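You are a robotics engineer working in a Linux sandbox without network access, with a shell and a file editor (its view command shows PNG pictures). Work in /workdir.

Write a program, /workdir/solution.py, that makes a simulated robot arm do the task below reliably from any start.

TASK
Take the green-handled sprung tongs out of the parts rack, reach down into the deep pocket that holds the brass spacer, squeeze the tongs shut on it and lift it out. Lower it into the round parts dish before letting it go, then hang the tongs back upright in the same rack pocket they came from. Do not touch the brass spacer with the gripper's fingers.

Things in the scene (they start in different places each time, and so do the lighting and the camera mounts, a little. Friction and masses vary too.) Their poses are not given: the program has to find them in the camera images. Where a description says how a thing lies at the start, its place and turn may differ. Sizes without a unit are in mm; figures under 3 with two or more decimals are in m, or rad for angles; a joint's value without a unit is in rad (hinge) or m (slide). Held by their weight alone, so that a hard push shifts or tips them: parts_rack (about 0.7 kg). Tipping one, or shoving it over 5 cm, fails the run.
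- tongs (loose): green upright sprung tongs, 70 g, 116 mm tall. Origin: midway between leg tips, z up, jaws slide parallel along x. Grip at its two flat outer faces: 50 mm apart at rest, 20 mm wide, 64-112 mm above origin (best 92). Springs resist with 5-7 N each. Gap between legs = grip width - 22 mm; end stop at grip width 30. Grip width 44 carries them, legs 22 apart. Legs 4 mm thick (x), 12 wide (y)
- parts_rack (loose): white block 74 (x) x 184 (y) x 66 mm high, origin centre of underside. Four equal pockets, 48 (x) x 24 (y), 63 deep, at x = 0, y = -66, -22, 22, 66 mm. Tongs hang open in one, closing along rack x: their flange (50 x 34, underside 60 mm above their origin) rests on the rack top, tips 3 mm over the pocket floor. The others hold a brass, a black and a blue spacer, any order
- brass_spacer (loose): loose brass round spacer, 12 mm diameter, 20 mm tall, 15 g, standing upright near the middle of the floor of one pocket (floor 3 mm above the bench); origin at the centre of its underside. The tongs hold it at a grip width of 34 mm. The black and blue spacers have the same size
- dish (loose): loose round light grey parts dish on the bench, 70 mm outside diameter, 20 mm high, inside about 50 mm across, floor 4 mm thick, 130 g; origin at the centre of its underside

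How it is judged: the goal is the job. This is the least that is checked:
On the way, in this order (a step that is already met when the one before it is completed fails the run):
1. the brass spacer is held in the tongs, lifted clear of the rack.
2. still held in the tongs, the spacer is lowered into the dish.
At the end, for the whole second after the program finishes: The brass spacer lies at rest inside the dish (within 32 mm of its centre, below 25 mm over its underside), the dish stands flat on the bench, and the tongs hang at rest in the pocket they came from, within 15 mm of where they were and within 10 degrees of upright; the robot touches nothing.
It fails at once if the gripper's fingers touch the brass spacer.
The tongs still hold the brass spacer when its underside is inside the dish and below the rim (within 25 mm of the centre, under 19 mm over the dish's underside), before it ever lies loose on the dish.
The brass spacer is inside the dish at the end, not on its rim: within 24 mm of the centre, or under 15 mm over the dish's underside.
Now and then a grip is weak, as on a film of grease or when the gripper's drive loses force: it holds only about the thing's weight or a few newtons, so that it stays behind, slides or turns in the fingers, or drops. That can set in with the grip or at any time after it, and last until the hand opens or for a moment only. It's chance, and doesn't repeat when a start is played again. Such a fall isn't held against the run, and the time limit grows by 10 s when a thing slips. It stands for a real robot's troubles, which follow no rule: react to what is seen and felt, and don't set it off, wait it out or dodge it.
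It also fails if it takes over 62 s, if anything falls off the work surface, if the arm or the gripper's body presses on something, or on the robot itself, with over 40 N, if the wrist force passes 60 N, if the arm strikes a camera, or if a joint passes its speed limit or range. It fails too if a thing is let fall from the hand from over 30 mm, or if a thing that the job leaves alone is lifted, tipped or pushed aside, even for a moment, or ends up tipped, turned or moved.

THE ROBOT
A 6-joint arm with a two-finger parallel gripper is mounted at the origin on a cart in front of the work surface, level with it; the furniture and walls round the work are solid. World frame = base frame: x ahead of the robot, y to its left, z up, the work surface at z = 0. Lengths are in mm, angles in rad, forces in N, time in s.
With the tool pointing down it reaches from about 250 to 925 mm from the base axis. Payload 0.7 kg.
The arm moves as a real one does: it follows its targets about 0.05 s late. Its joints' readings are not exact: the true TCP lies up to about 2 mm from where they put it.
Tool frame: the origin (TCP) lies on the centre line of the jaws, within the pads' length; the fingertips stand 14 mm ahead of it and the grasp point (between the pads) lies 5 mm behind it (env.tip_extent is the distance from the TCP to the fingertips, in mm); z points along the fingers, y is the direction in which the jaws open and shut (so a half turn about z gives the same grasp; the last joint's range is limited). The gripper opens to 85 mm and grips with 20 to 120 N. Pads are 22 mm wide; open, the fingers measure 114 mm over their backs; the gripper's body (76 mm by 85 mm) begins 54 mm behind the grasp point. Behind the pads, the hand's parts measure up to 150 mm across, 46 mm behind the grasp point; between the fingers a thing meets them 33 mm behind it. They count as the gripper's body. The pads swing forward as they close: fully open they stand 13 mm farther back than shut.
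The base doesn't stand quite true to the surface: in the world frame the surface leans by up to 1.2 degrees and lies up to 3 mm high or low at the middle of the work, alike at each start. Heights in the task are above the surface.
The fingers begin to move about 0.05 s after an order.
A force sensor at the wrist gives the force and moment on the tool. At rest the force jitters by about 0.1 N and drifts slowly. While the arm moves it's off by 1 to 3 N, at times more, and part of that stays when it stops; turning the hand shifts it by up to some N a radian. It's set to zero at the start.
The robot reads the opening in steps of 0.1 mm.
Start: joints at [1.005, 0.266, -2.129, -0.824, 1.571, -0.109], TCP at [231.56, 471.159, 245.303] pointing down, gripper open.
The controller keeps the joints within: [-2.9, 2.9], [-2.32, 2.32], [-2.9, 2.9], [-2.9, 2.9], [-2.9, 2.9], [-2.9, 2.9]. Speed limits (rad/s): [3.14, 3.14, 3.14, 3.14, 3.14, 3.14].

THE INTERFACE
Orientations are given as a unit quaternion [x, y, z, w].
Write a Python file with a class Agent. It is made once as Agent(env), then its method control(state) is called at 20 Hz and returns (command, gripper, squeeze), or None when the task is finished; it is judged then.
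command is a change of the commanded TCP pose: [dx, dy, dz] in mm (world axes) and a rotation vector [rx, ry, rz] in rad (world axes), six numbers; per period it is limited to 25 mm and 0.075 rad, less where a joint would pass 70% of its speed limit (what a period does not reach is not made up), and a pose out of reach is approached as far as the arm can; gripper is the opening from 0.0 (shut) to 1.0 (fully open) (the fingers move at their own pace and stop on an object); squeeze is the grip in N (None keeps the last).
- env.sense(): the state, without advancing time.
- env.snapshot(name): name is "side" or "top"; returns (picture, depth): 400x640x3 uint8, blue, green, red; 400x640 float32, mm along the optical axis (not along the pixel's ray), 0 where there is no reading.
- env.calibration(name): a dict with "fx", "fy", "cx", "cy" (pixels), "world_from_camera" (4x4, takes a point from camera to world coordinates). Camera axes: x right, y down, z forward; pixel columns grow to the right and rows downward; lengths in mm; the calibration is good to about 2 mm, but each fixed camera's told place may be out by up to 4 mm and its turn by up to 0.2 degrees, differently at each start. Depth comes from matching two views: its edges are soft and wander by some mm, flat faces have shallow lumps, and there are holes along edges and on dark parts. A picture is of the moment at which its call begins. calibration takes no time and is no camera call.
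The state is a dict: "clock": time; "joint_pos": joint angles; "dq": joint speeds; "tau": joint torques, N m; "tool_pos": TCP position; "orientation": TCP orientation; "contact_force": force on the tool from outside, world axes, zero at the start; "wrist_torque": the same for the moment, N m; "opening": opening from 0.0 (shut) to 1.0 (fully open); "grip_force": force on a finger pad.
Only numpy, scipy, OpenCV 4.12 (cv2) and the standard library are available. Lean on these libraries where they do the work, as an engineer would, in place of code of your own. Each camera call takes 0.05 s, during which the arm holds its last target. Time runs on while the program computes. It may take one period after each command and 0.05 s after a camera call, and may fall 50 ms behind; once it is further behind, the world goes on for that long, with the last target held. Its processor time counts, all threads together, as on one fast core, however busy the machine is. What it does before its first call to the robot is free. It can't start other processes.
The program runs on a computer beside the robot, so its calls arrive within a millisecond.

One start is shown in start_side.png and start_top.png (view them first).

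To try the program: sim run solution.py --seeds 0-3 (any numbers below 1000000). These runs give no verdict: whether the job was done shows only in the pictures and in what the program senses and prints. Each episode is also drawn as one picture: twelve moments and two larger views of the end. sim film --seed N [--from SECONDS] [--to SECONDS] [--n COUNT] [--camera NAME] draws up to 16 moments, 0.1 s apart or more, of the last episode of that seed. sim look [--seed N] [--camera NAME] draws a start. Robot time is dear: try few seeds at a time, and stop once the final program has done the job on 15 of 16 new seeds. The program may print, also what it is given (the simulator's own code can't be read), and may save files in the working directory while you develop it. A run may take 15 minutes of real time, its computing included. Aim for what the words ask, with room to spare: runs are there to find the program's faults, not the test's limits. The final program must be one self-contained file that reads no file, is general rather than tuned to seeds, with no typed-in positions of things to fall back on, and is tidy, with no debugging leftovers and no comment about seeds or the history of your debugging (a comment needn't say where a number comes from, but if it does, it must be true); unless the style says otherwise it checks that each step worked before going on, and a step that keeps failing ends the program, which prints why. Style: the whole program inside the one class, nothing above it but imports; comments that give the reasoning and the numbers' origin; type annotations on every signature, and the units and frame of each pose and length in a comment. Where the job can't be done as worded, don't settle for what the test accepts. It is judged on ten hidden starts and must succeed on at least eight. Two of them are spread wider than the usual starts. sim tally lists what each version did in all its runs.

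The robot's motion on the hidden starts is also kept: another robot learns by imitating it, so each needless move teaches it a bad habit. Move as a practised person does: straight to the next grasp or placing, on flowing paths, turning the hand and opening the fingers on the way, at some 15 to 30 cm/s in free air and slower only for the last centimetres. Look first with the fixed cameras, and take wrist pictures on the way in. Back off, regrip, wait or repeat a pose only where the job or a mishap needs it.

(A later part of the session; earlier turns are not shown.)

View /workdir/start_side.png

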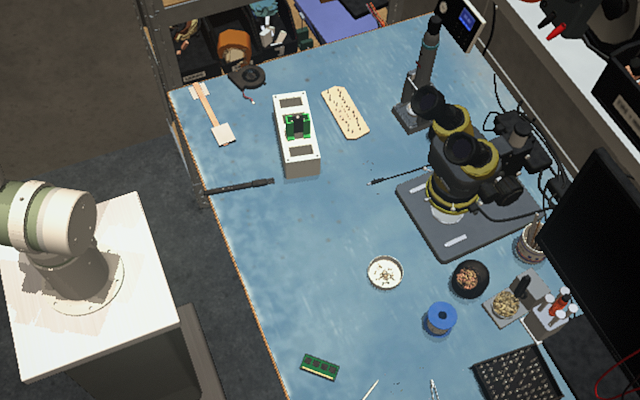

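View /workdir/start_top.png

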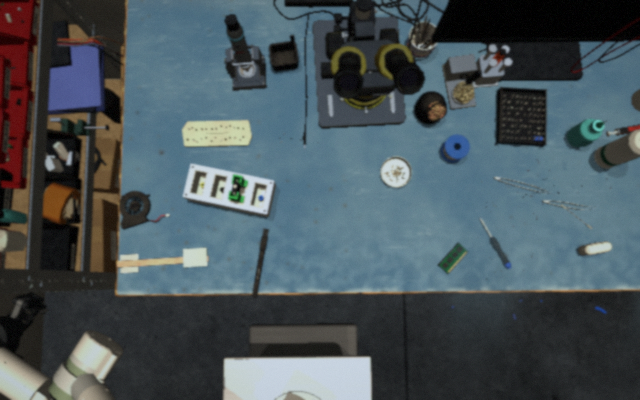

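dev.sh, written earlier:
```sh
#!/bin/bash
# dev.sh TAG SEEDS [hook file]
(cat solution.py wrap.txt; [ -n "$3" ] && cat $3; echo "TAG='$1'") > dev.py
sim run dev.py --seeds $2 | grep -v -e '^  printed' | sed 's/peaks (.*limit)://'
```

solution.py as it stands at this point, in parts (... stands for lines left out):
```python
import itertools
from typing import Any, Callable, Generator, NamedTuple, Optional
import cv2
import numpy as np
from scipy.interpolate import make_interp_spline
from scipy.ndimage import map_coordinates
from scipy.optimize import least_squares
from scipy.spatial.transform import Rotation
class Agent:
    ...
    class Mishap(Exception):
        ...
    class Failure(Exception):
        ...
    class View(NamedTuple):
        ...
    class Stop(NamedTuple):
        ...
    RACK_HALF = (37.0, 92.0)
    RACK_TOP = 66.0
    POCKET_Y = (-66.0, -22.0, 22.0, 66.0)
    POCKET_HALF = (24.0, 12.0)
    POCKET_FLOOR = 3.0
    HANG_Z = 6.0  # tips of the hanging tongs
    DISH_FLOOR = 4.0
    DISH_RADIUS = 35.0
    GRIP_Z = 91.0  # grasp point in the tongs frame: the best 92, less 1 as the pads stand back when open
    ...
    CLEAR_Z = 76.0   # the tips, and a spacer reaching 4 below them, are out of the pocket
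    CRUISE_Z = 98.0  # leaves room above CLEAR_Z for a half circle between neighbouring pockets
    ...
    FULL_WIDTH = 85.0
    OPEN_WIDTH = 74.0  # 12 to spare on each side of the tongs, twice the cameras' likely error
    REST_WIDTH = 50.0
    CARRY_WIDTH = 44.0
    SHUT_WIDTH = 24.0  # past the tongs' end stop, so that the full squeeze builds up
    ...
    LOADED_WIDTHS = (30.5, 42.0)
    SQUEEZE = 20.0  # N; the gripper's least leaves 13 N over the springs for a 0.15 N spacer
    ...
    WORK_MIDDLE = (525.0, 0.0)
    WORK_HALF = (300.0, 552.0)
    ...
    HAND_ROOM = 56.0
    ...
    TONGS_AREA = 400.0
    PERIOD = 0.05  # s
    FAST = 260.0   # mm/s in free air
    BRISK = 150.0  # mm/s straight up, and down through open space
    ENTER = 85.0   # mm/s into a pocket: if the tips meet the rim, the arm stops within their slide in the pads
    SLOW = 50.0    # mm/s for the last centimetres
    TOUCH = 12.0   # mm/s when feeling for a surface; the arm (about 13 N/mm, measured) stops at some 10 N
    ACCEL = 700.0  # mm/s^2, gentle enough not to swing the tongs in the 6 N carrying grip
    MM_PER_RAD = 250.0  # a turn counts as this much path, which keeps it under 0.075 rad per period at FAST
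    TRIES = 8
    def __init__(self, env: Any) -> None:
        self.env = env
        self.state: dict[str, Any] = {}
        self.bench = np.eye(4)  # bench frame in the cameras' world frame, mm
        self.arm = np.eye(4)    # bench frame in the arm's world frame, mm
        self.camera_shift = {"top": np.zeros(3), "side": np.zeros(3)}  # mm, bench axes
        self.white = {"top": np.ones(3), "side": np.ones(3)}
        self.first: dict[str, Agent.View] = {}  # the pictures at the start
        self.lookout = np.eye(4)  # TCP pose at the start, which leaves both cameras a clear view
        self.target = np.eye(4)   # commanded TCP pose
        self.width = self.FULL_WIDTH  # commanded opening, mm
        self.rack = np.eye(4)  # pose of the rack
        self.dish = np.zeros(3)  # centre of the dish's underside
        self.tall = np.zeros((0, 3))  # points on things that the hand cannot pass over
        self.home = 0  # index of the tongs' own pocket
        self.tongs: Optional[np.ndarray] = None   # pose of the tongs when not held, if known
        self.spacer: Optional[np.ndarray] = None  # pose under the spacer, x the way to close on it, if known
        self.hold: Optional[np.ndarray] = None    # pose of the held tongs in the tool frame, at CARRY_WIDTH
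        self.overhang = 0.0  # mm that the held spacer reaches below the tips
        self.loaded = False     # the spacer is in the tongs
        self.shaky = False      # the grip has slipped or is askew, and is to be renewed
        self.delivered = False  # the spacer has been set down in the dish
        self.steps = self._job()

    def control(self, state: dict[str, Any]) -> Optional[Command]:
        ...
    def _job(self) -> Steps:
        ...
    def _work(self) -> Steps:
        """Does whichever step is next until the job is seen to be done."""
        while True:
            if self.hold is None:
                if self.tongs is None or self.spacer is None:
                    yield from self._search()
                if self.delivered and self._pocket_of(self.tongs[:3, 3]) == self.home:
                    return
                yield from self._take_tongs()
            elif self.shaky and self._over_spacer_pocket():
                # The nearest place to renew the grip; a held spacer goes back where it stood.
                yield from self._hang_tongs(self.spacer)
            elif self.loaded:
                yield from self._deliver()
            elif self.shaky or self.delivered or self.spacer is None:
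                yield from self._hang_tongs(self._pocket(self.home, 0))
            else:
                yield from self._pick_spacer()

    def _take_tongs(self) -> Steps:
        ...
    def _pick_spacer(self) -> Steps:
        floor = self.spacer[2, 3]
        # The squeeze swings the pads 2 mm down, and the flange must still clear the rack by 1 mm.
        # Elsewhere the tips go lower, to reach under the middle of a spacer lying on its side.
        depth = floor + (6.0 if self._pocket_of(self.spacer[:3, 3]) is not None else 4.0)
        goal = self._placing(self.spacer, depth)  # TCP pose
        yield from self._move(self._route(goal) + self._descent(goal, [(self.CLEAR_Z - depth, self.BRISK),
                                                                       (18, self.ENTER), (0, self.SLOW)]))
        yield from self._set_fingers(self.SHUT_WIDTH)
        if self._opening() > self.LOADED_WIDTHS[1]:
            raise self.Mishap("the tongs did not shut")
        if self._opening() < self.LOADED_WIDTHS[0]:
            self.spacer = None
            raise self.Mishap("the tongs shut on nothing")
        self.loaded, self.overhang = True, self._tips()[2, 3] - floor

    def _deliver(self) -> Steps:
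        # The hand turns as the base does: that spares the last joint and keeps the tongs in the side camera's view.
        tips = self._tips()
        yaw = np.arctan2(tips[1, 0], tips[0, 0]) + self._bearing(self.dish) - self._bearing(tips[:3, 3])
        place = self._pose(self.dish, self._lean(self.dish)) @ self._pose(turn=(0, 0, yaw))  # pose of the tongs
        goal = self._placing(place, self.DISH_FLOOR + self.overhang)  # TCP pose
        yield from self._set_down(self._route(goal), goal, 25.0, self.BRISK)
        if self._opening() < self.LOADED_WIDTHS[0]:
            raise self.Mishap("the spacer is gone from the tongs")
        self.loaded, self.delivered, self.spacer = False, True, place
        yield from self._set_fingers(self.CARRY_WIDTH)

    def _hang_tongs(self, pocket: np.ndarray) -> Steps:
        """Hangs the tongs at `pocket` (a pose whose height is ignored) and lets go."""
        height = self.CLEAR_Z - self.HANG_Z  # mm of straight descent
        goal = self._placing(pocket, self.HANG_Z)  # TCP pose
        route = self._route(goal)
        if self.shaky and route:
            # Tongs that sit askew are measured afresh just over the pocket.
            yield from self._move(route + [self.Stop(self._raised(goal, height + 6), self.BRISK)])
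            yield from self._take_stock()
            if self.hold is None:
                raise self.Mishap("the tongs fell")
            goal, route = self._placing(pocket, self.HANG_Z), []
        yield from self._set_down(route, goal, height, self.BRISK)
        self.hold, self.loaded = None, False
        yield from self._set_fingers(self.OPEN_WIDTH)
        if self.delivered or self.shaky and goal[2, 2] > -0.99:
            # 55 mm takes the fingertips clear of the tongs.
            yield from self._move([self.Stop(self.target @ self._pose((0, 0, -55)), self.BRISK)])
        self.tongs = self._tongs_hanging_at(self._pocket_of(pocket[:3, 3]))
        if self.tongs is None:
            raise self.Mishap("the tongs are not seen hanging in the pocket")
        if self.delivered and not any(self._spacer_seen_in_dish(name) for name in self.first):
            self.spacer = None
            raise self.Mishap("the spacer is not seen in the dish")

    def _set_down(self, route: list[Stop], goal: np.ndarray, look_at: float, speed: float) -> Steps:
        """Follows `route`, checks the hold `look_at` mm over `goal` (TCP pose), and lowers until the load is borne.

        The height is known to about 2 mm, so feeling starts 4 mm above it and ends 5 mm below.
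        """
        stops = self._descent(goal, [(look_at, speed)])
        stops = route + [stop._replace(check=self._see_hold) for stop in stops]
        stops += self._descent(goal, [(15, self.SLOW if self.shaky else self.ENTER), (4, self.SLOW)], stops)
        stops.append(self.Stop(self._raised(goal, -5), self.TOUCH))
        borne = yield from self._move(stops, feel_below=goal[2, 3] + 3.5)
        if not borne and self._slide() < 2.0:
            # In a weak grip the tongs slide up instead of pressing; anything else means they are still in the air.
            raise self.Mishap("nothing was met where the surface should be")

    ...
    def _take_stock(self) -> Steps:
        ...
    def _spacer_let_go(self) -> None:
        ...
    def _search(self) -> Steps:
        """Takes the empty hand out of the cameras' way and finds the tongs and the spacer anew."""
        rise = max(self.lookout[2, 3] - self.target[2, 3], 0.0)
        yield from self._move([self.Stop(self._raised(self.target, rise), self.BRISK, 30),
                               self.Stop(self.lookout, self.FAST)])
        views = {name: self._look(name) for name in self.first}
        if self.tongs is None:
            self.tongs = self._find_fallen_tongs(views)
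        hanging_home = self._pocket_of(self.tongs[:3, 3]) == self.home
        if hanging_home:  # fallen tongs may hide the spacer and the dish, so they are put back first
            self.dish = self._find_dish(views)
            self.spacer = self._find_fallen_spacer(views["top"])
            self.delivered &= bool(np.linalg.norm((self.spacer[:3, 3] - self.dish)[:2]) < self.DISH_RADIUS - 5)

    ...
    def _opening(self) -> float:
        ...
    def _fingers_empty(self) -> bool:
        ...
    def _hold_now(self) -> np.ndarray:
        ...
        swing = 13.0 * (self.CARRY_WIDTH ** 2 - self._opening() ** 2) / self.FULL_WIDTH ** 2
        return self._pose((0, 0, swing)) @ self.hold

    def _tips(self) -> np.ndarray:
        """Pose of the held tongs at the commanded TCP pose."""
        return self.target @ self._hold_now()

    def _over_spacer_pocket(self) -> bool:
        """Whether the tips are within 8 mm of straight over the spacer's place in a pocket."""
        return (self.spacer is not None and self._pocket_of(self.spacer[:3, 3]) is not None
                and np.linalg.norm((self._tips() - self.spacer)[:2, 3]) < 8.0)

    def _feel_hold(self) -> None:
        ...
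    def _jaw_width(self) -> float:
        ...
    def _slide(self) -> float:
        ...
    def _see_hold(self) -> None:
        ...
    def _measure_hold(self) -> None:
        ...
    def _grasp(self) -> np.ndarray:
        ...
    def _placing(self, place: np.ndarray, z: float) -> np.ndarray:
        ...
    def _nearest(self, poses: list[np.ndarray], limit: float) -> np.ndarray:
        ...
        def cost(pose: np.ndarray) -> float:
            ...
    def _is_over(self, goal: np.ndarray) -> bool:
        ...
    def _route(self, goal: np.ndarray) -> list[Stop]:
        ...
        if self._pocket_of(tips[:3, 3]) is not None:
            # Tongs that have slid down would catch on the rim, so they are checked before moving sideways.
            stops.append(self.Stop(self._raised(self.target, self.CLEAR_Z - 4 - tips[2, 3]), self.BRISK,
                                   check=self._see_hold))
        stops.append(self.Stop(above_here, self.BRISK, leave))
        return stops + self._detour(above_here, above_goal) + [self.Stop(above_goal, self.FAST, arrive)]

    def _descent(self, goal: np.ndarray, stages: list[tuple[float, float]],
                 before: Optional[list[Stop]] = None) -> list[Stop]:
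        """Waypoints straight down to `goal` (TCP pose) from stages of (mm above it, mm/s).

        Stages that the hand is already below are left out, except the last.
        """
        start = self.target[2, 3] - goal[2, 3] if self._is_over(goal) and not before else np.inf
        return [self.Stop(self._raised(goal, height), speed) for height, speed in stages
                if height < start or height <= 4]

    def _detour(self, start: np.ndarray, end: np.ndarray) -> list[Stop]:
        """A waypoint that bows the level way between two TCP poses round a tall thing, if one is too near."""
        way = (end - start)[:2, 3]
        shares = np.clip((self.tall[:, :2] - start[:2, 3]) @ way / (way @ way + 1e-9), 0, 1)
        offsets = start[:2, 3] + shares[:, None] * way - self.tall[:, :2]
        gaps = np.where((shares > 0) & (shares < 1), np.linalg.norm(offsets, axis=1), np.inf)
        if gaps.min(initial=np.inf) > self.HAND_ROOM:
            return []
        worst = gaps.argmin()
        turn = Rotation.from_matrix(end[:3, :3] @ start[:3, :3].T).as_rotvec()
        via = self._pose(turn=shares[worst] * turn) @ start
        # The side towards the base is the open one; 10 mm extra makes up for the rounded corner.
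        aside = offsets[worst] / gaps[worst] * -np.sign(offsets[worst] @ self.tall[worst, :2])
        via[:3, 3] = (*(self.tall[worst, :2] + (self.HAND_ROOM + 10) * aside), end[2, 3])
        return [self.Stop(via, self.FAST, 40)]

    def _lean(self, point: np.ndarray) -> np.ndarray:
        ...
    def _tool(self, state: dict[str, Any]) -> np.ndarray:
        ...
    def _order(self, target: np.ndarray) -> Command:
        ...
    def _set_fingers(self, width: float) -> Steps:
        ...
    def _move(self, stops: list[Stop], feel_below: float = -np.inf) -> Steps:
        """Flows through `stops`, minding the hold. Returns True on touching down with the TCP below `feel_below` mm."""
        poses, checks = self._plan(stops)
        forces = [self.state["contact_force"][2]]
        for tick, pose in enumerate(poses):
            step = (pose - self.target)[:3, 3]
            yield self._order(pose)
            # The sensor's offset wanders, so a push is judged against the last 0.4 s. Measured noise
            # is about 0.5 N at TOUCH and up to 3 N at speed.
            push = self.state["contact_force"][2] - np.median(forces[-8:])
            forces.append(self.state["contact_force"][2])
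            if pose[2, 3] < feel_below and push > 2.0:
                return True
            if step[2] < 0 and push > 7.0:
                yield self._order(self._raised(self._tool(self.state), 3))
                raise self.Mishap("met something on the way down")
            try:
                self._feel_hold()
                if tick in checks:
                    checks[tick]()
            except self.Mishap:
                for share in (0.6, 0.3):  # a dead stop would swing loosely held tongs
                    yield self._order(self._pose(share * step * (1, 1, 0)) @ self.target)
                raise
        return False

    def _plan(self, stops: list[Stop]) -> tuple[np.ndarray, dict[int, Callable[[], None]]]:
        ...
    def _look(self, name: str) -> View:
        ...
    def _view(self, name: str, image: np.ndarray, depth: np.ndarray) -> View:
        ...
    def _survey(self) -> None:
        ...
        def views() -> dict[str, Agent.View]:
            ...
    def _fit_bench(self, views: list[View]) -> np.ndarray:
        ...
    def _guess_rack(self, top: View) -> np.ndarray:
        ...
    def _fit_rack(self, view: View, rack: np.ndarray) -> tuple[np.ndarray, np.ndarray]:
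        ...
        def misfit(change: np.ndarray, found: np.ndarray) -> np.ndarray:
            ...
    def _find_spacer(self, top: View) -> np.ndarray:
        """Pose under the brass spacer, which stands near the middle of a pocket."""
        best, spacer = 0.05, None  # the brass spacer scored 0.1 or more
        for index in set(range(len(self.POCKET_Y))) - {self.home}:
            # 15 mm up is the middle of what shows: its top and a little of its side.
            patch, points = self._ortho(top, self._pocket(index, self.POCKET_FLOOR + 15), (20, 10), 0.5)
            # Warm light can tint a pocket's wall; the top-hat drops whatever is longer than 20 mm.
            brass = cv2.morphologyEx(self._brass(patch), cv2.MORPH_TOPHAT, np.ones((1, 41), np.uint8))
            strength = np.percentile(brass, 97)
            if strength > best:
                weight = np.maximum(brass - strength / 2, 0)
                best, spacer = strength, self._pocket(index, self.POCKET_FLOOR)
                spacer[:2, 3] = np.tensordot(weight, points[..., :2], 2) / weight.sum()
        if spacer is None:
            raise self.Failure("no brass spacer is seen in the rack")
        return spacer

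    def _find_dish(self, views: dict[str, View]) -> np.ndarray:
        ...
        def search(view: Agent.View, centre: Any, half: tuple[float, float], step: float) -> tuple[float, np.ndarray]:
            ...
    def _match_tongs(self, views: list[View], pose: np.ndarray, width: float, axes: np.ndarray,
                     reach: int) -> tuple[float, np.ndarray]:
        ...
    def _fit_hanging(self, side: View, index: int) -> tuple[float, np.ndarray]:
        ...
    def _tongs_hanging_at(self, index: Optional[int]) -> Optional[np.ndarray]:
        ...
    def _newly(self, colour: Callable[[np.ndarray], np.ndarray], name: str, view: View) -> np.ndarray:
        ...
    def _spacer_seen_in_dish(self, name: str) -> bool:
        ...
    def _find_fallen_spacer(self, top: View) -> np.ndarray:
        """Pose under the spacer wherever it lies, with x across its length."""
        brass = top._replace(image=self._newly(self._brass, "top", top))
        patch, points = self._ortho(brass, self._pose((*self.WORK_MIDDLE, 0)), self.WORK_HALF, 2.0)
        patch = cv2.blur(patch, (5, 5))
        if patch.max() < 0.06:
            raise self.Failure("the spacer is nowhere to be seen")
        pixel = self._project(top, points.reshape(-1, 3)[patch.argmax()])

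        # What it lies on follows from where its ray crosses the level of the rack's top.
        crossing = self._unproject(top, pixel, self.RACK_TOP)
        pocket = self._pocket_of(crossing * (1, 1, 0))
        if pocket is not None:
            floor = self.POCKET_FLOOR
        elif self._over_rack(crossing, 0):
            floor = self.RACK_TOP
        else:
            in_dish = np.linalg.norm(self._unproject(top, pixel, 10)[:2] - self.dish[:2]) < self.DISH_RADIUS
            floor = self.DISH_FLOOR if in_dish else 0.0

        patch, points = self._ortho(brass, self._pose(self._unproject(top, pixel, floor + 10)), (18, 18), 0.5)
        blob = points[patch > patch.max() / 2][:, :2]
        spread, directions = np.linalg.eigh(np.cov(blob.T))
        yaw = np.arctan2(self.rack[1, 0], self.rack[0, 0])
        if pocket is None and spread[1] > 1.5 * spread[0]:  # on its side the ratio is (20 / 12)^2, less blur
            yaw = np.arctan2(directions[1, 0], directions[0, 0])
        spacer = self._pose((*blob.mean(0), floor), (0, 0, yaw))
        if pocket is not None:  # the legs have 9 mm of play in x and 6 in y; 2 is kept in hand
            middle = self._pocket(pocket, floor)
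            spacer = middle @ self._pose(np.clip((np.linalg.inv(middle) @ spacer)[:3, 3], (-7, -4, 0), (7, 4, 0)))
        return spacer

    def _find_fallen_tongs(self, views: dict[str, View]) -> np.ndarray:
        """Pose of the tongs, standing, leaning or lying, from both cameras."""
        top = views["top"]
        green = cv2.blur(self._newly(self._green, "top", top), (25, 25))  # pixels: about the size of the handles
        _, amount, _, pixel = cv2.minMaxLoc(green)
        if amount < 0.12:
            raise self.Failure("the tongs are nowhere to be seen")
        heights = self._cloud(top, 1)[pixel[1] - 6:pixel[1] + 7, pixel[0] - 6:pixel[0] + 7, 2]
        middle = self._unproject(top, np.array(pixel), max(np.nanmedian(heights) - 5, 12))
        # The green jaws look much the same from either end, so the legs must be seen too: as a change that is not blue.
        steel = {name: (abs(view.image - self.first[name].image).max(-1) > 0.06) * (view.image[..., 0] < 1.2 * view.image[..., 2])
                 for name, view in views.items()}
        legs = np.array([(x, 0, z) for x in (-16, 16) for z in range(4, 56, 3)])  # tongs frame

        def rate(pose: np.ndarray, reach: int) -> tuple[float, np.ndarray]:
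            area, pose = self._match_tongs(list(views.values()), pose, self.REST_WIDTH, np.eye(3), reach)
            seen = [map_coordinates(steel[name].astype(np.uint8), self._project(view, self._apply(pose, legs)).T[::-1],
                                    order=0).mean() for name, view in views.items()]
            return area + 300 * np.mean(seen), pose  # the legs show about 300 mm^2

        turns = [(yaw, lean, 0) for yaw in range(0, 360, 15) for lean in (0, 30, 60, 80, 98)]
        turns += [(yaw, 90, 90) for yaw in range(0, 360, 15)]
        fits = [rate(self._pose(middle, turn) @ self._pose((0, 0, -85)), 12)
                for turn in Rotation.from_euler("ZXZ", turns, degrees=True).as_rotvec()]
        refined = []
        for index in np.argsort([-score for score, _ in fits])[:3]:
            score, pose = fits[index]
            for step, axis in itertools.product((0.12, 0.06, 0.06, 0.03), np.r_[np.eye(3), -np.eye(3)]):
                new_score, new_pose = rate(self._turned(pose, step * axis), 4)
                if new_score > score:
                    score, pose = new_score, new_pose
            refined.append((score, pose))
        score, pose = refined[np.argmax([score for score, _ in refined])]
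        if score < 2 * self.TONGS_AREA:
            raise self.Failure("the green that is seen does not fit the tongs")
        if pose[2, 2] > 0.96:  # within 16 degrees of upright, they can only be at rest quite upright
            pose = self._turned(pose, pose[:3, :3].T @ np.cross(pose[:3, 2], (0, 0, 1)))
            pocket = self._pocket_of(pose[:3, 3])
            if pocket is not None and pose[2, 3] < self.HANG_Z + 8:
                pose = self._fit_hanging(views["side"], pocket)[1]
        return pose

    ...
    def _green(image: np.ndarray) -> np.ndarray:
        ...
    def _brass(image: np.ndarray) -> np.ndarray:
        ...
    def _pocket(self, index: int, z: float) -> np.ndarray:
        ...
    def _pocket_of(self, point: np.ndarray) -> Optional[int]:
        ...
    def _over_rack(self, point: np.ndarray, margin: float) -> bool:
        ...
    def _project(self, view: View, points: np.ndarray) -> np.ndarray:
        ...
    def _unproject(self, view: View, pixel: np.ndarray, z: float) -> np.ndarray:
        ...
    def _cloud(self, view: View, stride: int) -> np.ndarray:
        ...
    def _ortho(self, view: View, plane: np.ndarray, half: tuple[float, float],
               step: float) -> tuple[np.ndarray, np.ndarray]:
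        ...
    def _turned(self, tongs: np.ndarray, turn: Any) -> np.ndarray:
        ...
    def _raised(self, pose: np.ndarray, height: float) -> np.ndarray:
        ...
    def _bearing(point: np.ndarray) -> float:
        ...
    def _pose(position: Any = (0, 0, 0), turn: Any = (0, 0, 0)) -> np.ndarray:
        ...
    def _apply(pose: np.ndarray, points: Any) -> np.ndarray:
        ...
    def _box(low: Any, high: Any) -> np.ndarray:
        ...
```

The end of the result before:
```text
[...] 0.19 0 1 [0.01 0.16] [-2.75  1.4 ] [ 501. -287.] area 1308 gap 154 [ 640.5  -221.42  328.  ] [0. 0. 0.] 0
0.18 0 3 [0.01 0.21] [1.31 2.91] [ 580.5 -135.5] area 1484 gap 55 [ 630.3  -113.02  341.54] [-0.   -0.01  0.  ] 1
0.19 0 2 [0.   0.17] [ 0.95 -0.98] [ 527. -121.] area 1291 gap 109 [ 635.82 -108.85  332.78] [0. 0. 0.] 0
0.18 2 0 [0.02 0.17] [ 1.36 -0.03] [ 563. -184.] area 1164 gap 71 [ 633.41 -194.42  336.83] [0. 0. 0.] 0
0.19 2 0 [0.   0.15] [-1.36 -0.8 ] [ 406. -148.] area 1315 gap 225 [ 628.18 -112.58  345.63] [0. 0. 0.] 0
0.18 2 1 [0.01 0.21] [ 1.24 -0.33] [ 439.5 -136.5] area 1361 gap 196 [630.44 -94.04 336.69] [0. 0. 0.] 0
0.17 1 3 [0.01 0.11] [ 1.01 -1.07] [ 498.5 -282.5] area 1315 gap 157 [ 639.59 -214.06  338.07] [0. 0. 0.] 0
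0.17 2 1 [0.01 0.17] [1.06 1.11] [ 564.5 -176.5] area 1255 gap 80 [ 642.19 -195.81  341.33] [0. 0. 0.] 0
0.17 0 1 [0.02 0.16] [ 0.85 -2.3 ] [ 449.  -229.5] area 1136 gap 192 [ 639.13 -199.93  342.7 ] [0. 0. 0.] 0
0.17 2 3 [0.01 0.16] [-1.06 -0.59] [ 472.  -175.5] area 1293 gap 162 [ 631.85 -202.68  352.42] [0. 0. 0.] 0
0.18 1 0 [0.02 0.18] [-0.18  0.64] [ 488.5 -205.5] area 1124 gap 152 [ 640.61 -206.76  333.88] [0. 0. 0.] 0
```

```bash
cd /workdir; python3 - <<'E'
s=open('solution.py').read()
def rep(a,b):
    global s
    assert s.count(a)==1,a
    s=s.replace(a,b)
def cut(a,b,new):
    global s
    i=s.index(a);j=s.index(b,i);s=s[:i]+new+s[j:]
rep('''                if self.tongs is None or self.spacer is None:
                    yield from self._search()
                if self.delivered and self._pocket_of(self.tongs[:3, 3]) == self.home:
''','''                if self.tongs is None or (self.spacer is None and self._tongs_home()):
                    yield from self._search()
                if self.delivered and self._tongs_home():
''')
rep('''        hanging_home = self._pocket_of(self.tongs[:3, 3]) == self.home
        if hanging_home:''','''        if self._tongs_home():''')
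rep('''    def _over_spacer_pocket(''','''    def _tongs_home(self) -> bool:
        return self._pocket_of(self.tongs[:3, 3]) == self.home

    def _over_spacer_pocket(''')
rep('''        yield from self._move(self._route(goal) + self._descent(goal, [(self.CLEAR_Z - depth, self.BRISK),
                                                                       (18, self.ENTER), (0, self.SLOW)]))
''','''        stops = self._route(goal)
        if stops:
            stops += [self.Stop(self._raised(goal, self.CLEAR_Z - depth), self.BRISK),
                      self.Stop(self._raised(goal, 18), self.ENTER)]  # the tips are 4 mm over the spacer's top
        yield from self._move(stops + [self.Stop(goal, self.SLOW)])
''')
rep("goal, 25.0, self.BRISK)","goal, 25.0)  # 25 mm up the spacer is just over the rim")
rep("goal, height, self.BRISK)","goal, height)")
rep('''        goal = self._placing(pocket, self.HANG_Z)  # TCP pose
''','''        # Tips that keep meeting the rim are off in y, which the side camera sees least well: try 6 mm to either side.
        pocket = pocket @ self._pose((0, (0, 0, 6, -6)[self.bumps % 4], 0))
        goal = self._placing(pocket, self.HANG_Z)  # TCP pose
''')
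rep("self.hold, self.loaded = None, False","self.hold, self.loaded, self.bumps = None, False, 0")
rep('''                yield self._order(self._raised(self._tool(self.state), 3))
''','''                self.bumps += 1
                yield self._order(self._raised(self._tool(self.state), 3))
''')
rep("        self.steps = self._job()","        self.bumps = 0  # descents that were blocked since the tongs last hung\n        self.steps = self._job()")
rep("look_at: float, speed: float)","look_at: float)")
cut("        stops = self._descent(goal, [(look_at","        borne =",'''        stops = route + [self.Stop(self._raised(goal, look_at), self.BRISK, check=self._see_hold),
                         self.Stop(self._raised(goal, 12), self.SLOW if self.shaky else self.ENTER)]
        if not route and self._pocket_of(self._tips()[:3, 3]) is not None:
            stops = []  # the legs are in the pocket already
        stops += [self.Stop(self._raised(goal, 4), self.SLOW), self.Stop(self._raised(goal, -5), self.TOUCH)]
''')
cut("    def _descent(","    def _detour(","")
rep('''                best, spacer = strength, self._pocket(index, self.POCKET_FLOOR)
                spacer[:2, 3] = np.tensordot(weight, points[..., :2], 2) / weight.sum()
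''','''                best, spacer = strength, self._aim_in_pocket(index, np.tensordot(weight, points, 2) / weight.sum())
''')
cut("        spread, directions","    def _find_fallen_tongs",'''        if pocket is not None:
            return self._aim_in_pocket(pocket, blob.mean(0))
        spread, directions = np.linalg.eigh(np.cov(blob[:, :2].T))
        lying = spread[1] > 1.5 * spread[0]  # on its side the ratio is (20 / 12)^2, less blur
        across = directions[:, 0] if lying else self.rack[:2, 0]
        return self._pose((*blob.mean(0)[:2], floor), (0, 0, np.arctan2(across[1], across[0])))

    def _aim_in_pocket(self, index: int, point: np.ndarray) -> np.ndarray:
        """Pose on the floor of pocket `index` at which to close on a spacer whose axis passes through `point`."""
        middle = self._pocket(index, self.POCKET_FLOOR)
        x, y, _ = self._apply(np.linalg.inv(middle), point)  # rack axes
        # In x the legs have 9 mm of play. In y they have 6 to the wall and 6 to their own edge, so they go half way.
        return middle @ self._pose((np.clip(x, -7, 7), y / 2, 0))

''')
rep("points[patch > patch.max() / 2][:, :2]","points[patch > patch.max() / 2]")
open('solution.py','w').write(s)
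E
cat > h_fault.txt <<'E'
    n=0;done=False;fake=None
    def control(s,st):
        if s.fake is not None and FAKE: st=dict(st,**s.fake)
        return _Wrapped.control(s,st)
    def hook(s,st,r):
        if s.hold is not None and not s.done:
            t=s._tips()[:3,3];dd=np.linalg.norm((t-s.dish)[:2]);onrack=s._over_rack(t,0);z=t[2]
            if eval(WHEN): s.done=True;s.n=TICKS+SETTLE;s.fake={k:st[k] for k in('opening','grip_force')};print('INJECT %.2f'%st['clock'],t.round())
        if s.n>0:
            s.n-=1
            if s.n>=SETTLE: return r[0],WIDTH/85,r[2]
        else: s.fake=None
        return r
E
cat > f.sh <<'E'
#!/bin/bash
# f.sh TAG SEEDS WHEN WIDTH TICKS FAKE SETTLE
(echo "_Wrapped=Agent"; echo "class Agent(_Wrapped):"; cat h_fault.txt; echo "WHEN='$3';WIDTH=$4;TICKS=$5;FAKE=$6;SETTLE=${7:-2}") > h_$1.tmp
./dev.sh $1 $2 h_$1.tmp
E
chmod +x f.sh; ./dev.sh c 20-21 ; ./f.sh d 22 'z>7' 51 9 1;  ./f.sh e 23 's.loaded and z>9' 51 9 1; ./f.sh f 24 's.loaded and z>30' 46 4 0
```

```text
seed 20: ran (16.49 s, 0.14 s of it while the program computed)
   {'wrist_N': 10.92, 'joint_speed': 0.28}
    Done: the spacer is in the dish and the tongs hang in their pocket.
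    log c1389
seed 21: ran (16.15 s, 0.2 s of it while the program computed)
   {'wrist_N': 9.63, 'joint_speed': 0.21}
    Done: the spacer is in the dish and the tongs hang in their pocket.
    log c4102
seed 20 drawn, picture: /workdir/pics/film_50_20.png
seed 21 drawn, picture: /workdir/pics/film_50_21.png
2 run
seed 22: ran (16.31 s, 0.16 s of it while the program computed)
   {'wrist_N': 11.97, 'joint_speed': 0.25}
    INJECT 3.81 [461. -65.  11.]
    At 4.5 s: the tongs slid 42 mm in the fingers.
    Done: the spacer is in the dish and the tongs hang in their pocket.
    log d8773
seed 22 drawn, picture: /workdir/pics/film_51_22.png
1 run
seed 23: ran (17.72 s, 0.22 s of it while the program computed)
   {'wrist_N': 12.23, 'joint_speed': 0.22}
    INJECT 6.06 [534.  63.  11.]
    At 6.7 s: the tongs slid 39 mm in the fingers.
    Done: the spacer is in the dish and the tongs hang in their pocket.
    log e8617
seed 23 drawn, picture: /workdir/pics/film_52_23.png
1 run
seed 24: ran (28.6 s, 0.2 s of it while the program computed)
   {'wrist_N': 10.8, 'joint_speed': 0.28}
    INJECT 6.44 [533. -44.  36.]
    At 6.7 s: the tongs lost the spacer.
    Done: the spacer is in the dish and the tongs hang in their pocket.
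    log f4393
seed 24 drawn, picture: /workdir/pics/film_53_24.png
1 run
```

View /workdir/pics/film_53_24.png

```bash
cd /workdir; ./f.sh g 25-26 's.loaded and not onrack and dd<120' 60 5 0;  ./f.sh h 27 's.delivered and dd>80' 60 5 0; ./f.sh i 28 's.loaded and not onrack and dd<70' 46 4 0; ./f.sh j 29 's.loaded and not onrack and dd<100' 50.5 2 1 3
```

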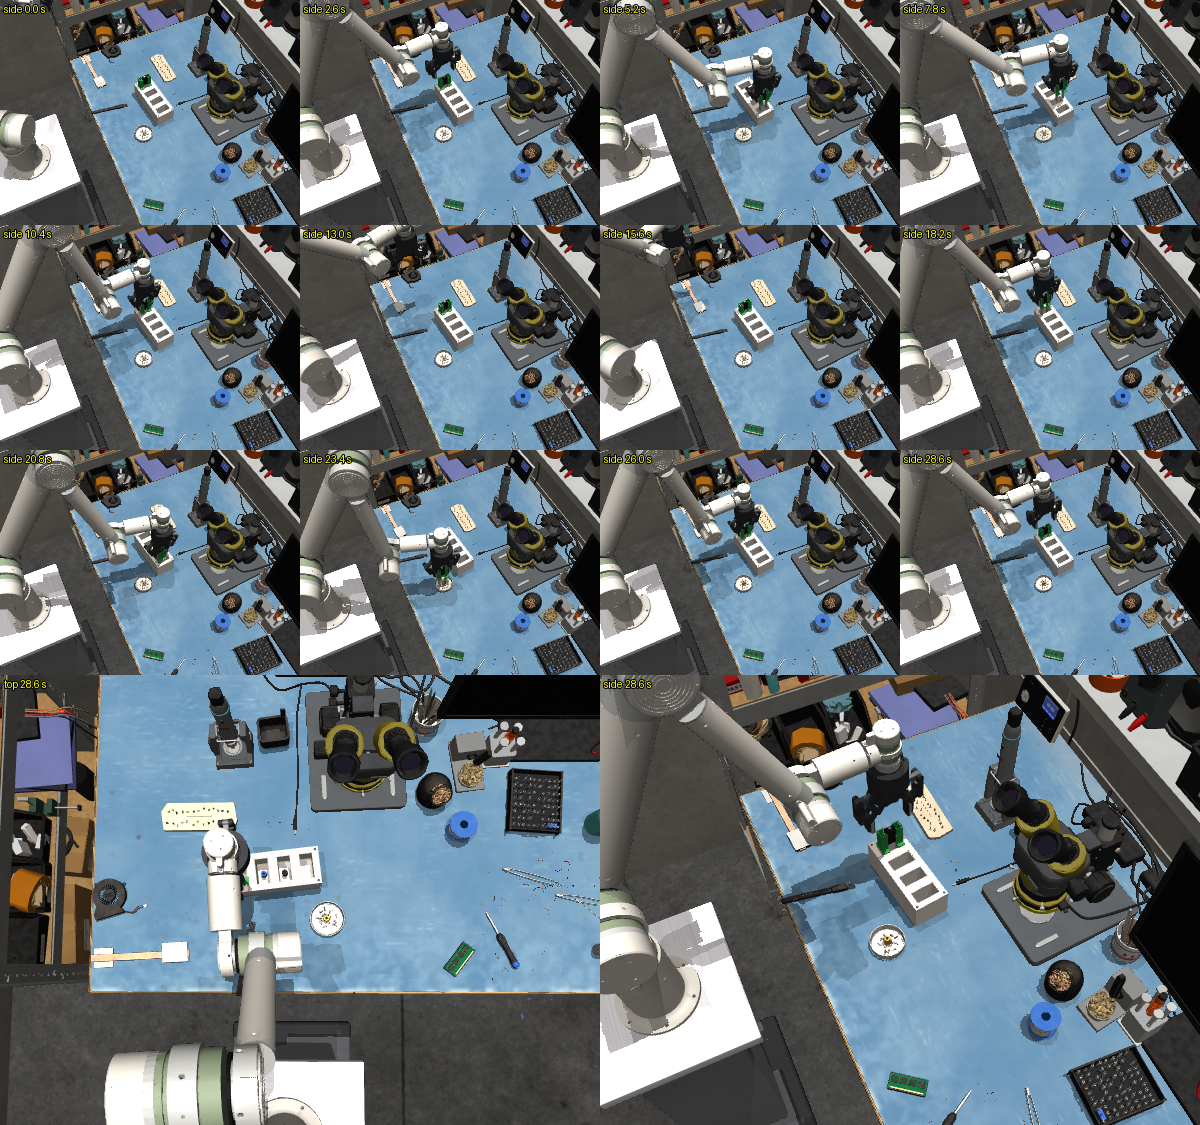

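```text
seed 25: stopped at 62.00 s: out of time (62.0 s, 3.32 s of it while the program computed)
   {'wrist_N': 12.13, 'joint_speed': 0.47}
    INJECT 8.20 [ 529. -175.   98.]
    At 8.4 s: the tongs lost the spacer.
    At 8.8 s: the tongs slipped out of the fingers.
    At 18.3 s: the fingers did not close on the tongs.
    At 29.0 s: the fingers did not close on the tongs.
    At 39.7 s: the fingers did not close on the tongs.
    At 50.4 s: the fingers did not close on the tongs.
    At 61.2 s: the fingers did not close on the tongs.
seed 26: ran (47.28 s, 1.32 s of it while the program computed)
   {'wrist_N': 12.27, 'joint_speed': 0.38}
    INJECT 7.20 [ 462. -121.   98.]
    At 7.5 s: the tongs lost the spacer.
    At 7.8 s: the tongs slipped out of the fingers.
    At 20.9 s: met something on the way down.
    At 22.1 s: met something on the way down.
    At 23.3 s: met something on the way down.
    Done: the spacer is in the dish and the tongs hang in their pocket.
    log g5750
seed 25 drawn, picture: /workdir/pics/film_55_25.png
seed 26 drawn, picture: /workdir/pics/film_55_26.png
2 run
seed 27: ran (16.24 s, 0.74 s of it while the program computed)
   {'wrist_N': 10.59, 'joint_speed': 0.22}
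    INJECT 10.01 [ 557. -157.   98.]
    At 10.2 s: the springs forced the fingers open.
    Giving up: the tongs lie on one of the faces they are gripped by.
    log h2637
seed 27 drawn, picture: /workdir/pics/film_56_27.png
1 run
seed 28: ran (30.05 s, 0.2 s of it while the program computed)
   {'wrist_N': 13.22, 'joint_speed': 0.26}
    INJECT 7.25 [464. -75.  98.]
    At 7.5 s: the tongs lost the spacer.
    Done: the spacer is in the dish and the tongs hang in their pocket.
    log i7396
seed 28 drawn, picture: /workdir/pics/film_57_28.png
1 run
seed 29: ran (32.27 s, 0.32 s of it while the program computed)
   {'wrist_N': 9.29, 'joint_speed': 0.26}
    INJECT 7.66 [ 413. -149.   98.]
    At 8.1 s: the tongs lost the spacer.
    Done: the spacer is in the dish and the tongs hang in their pocket.
    log j3732
seed 29 drawn, picture: /workdir/pics/film_58_29.png
1 run
```

View /workdir/pics/film_55_25.png

View /workdir/pics/film_55_26.png

View /workdir/pics/film_56_27.png

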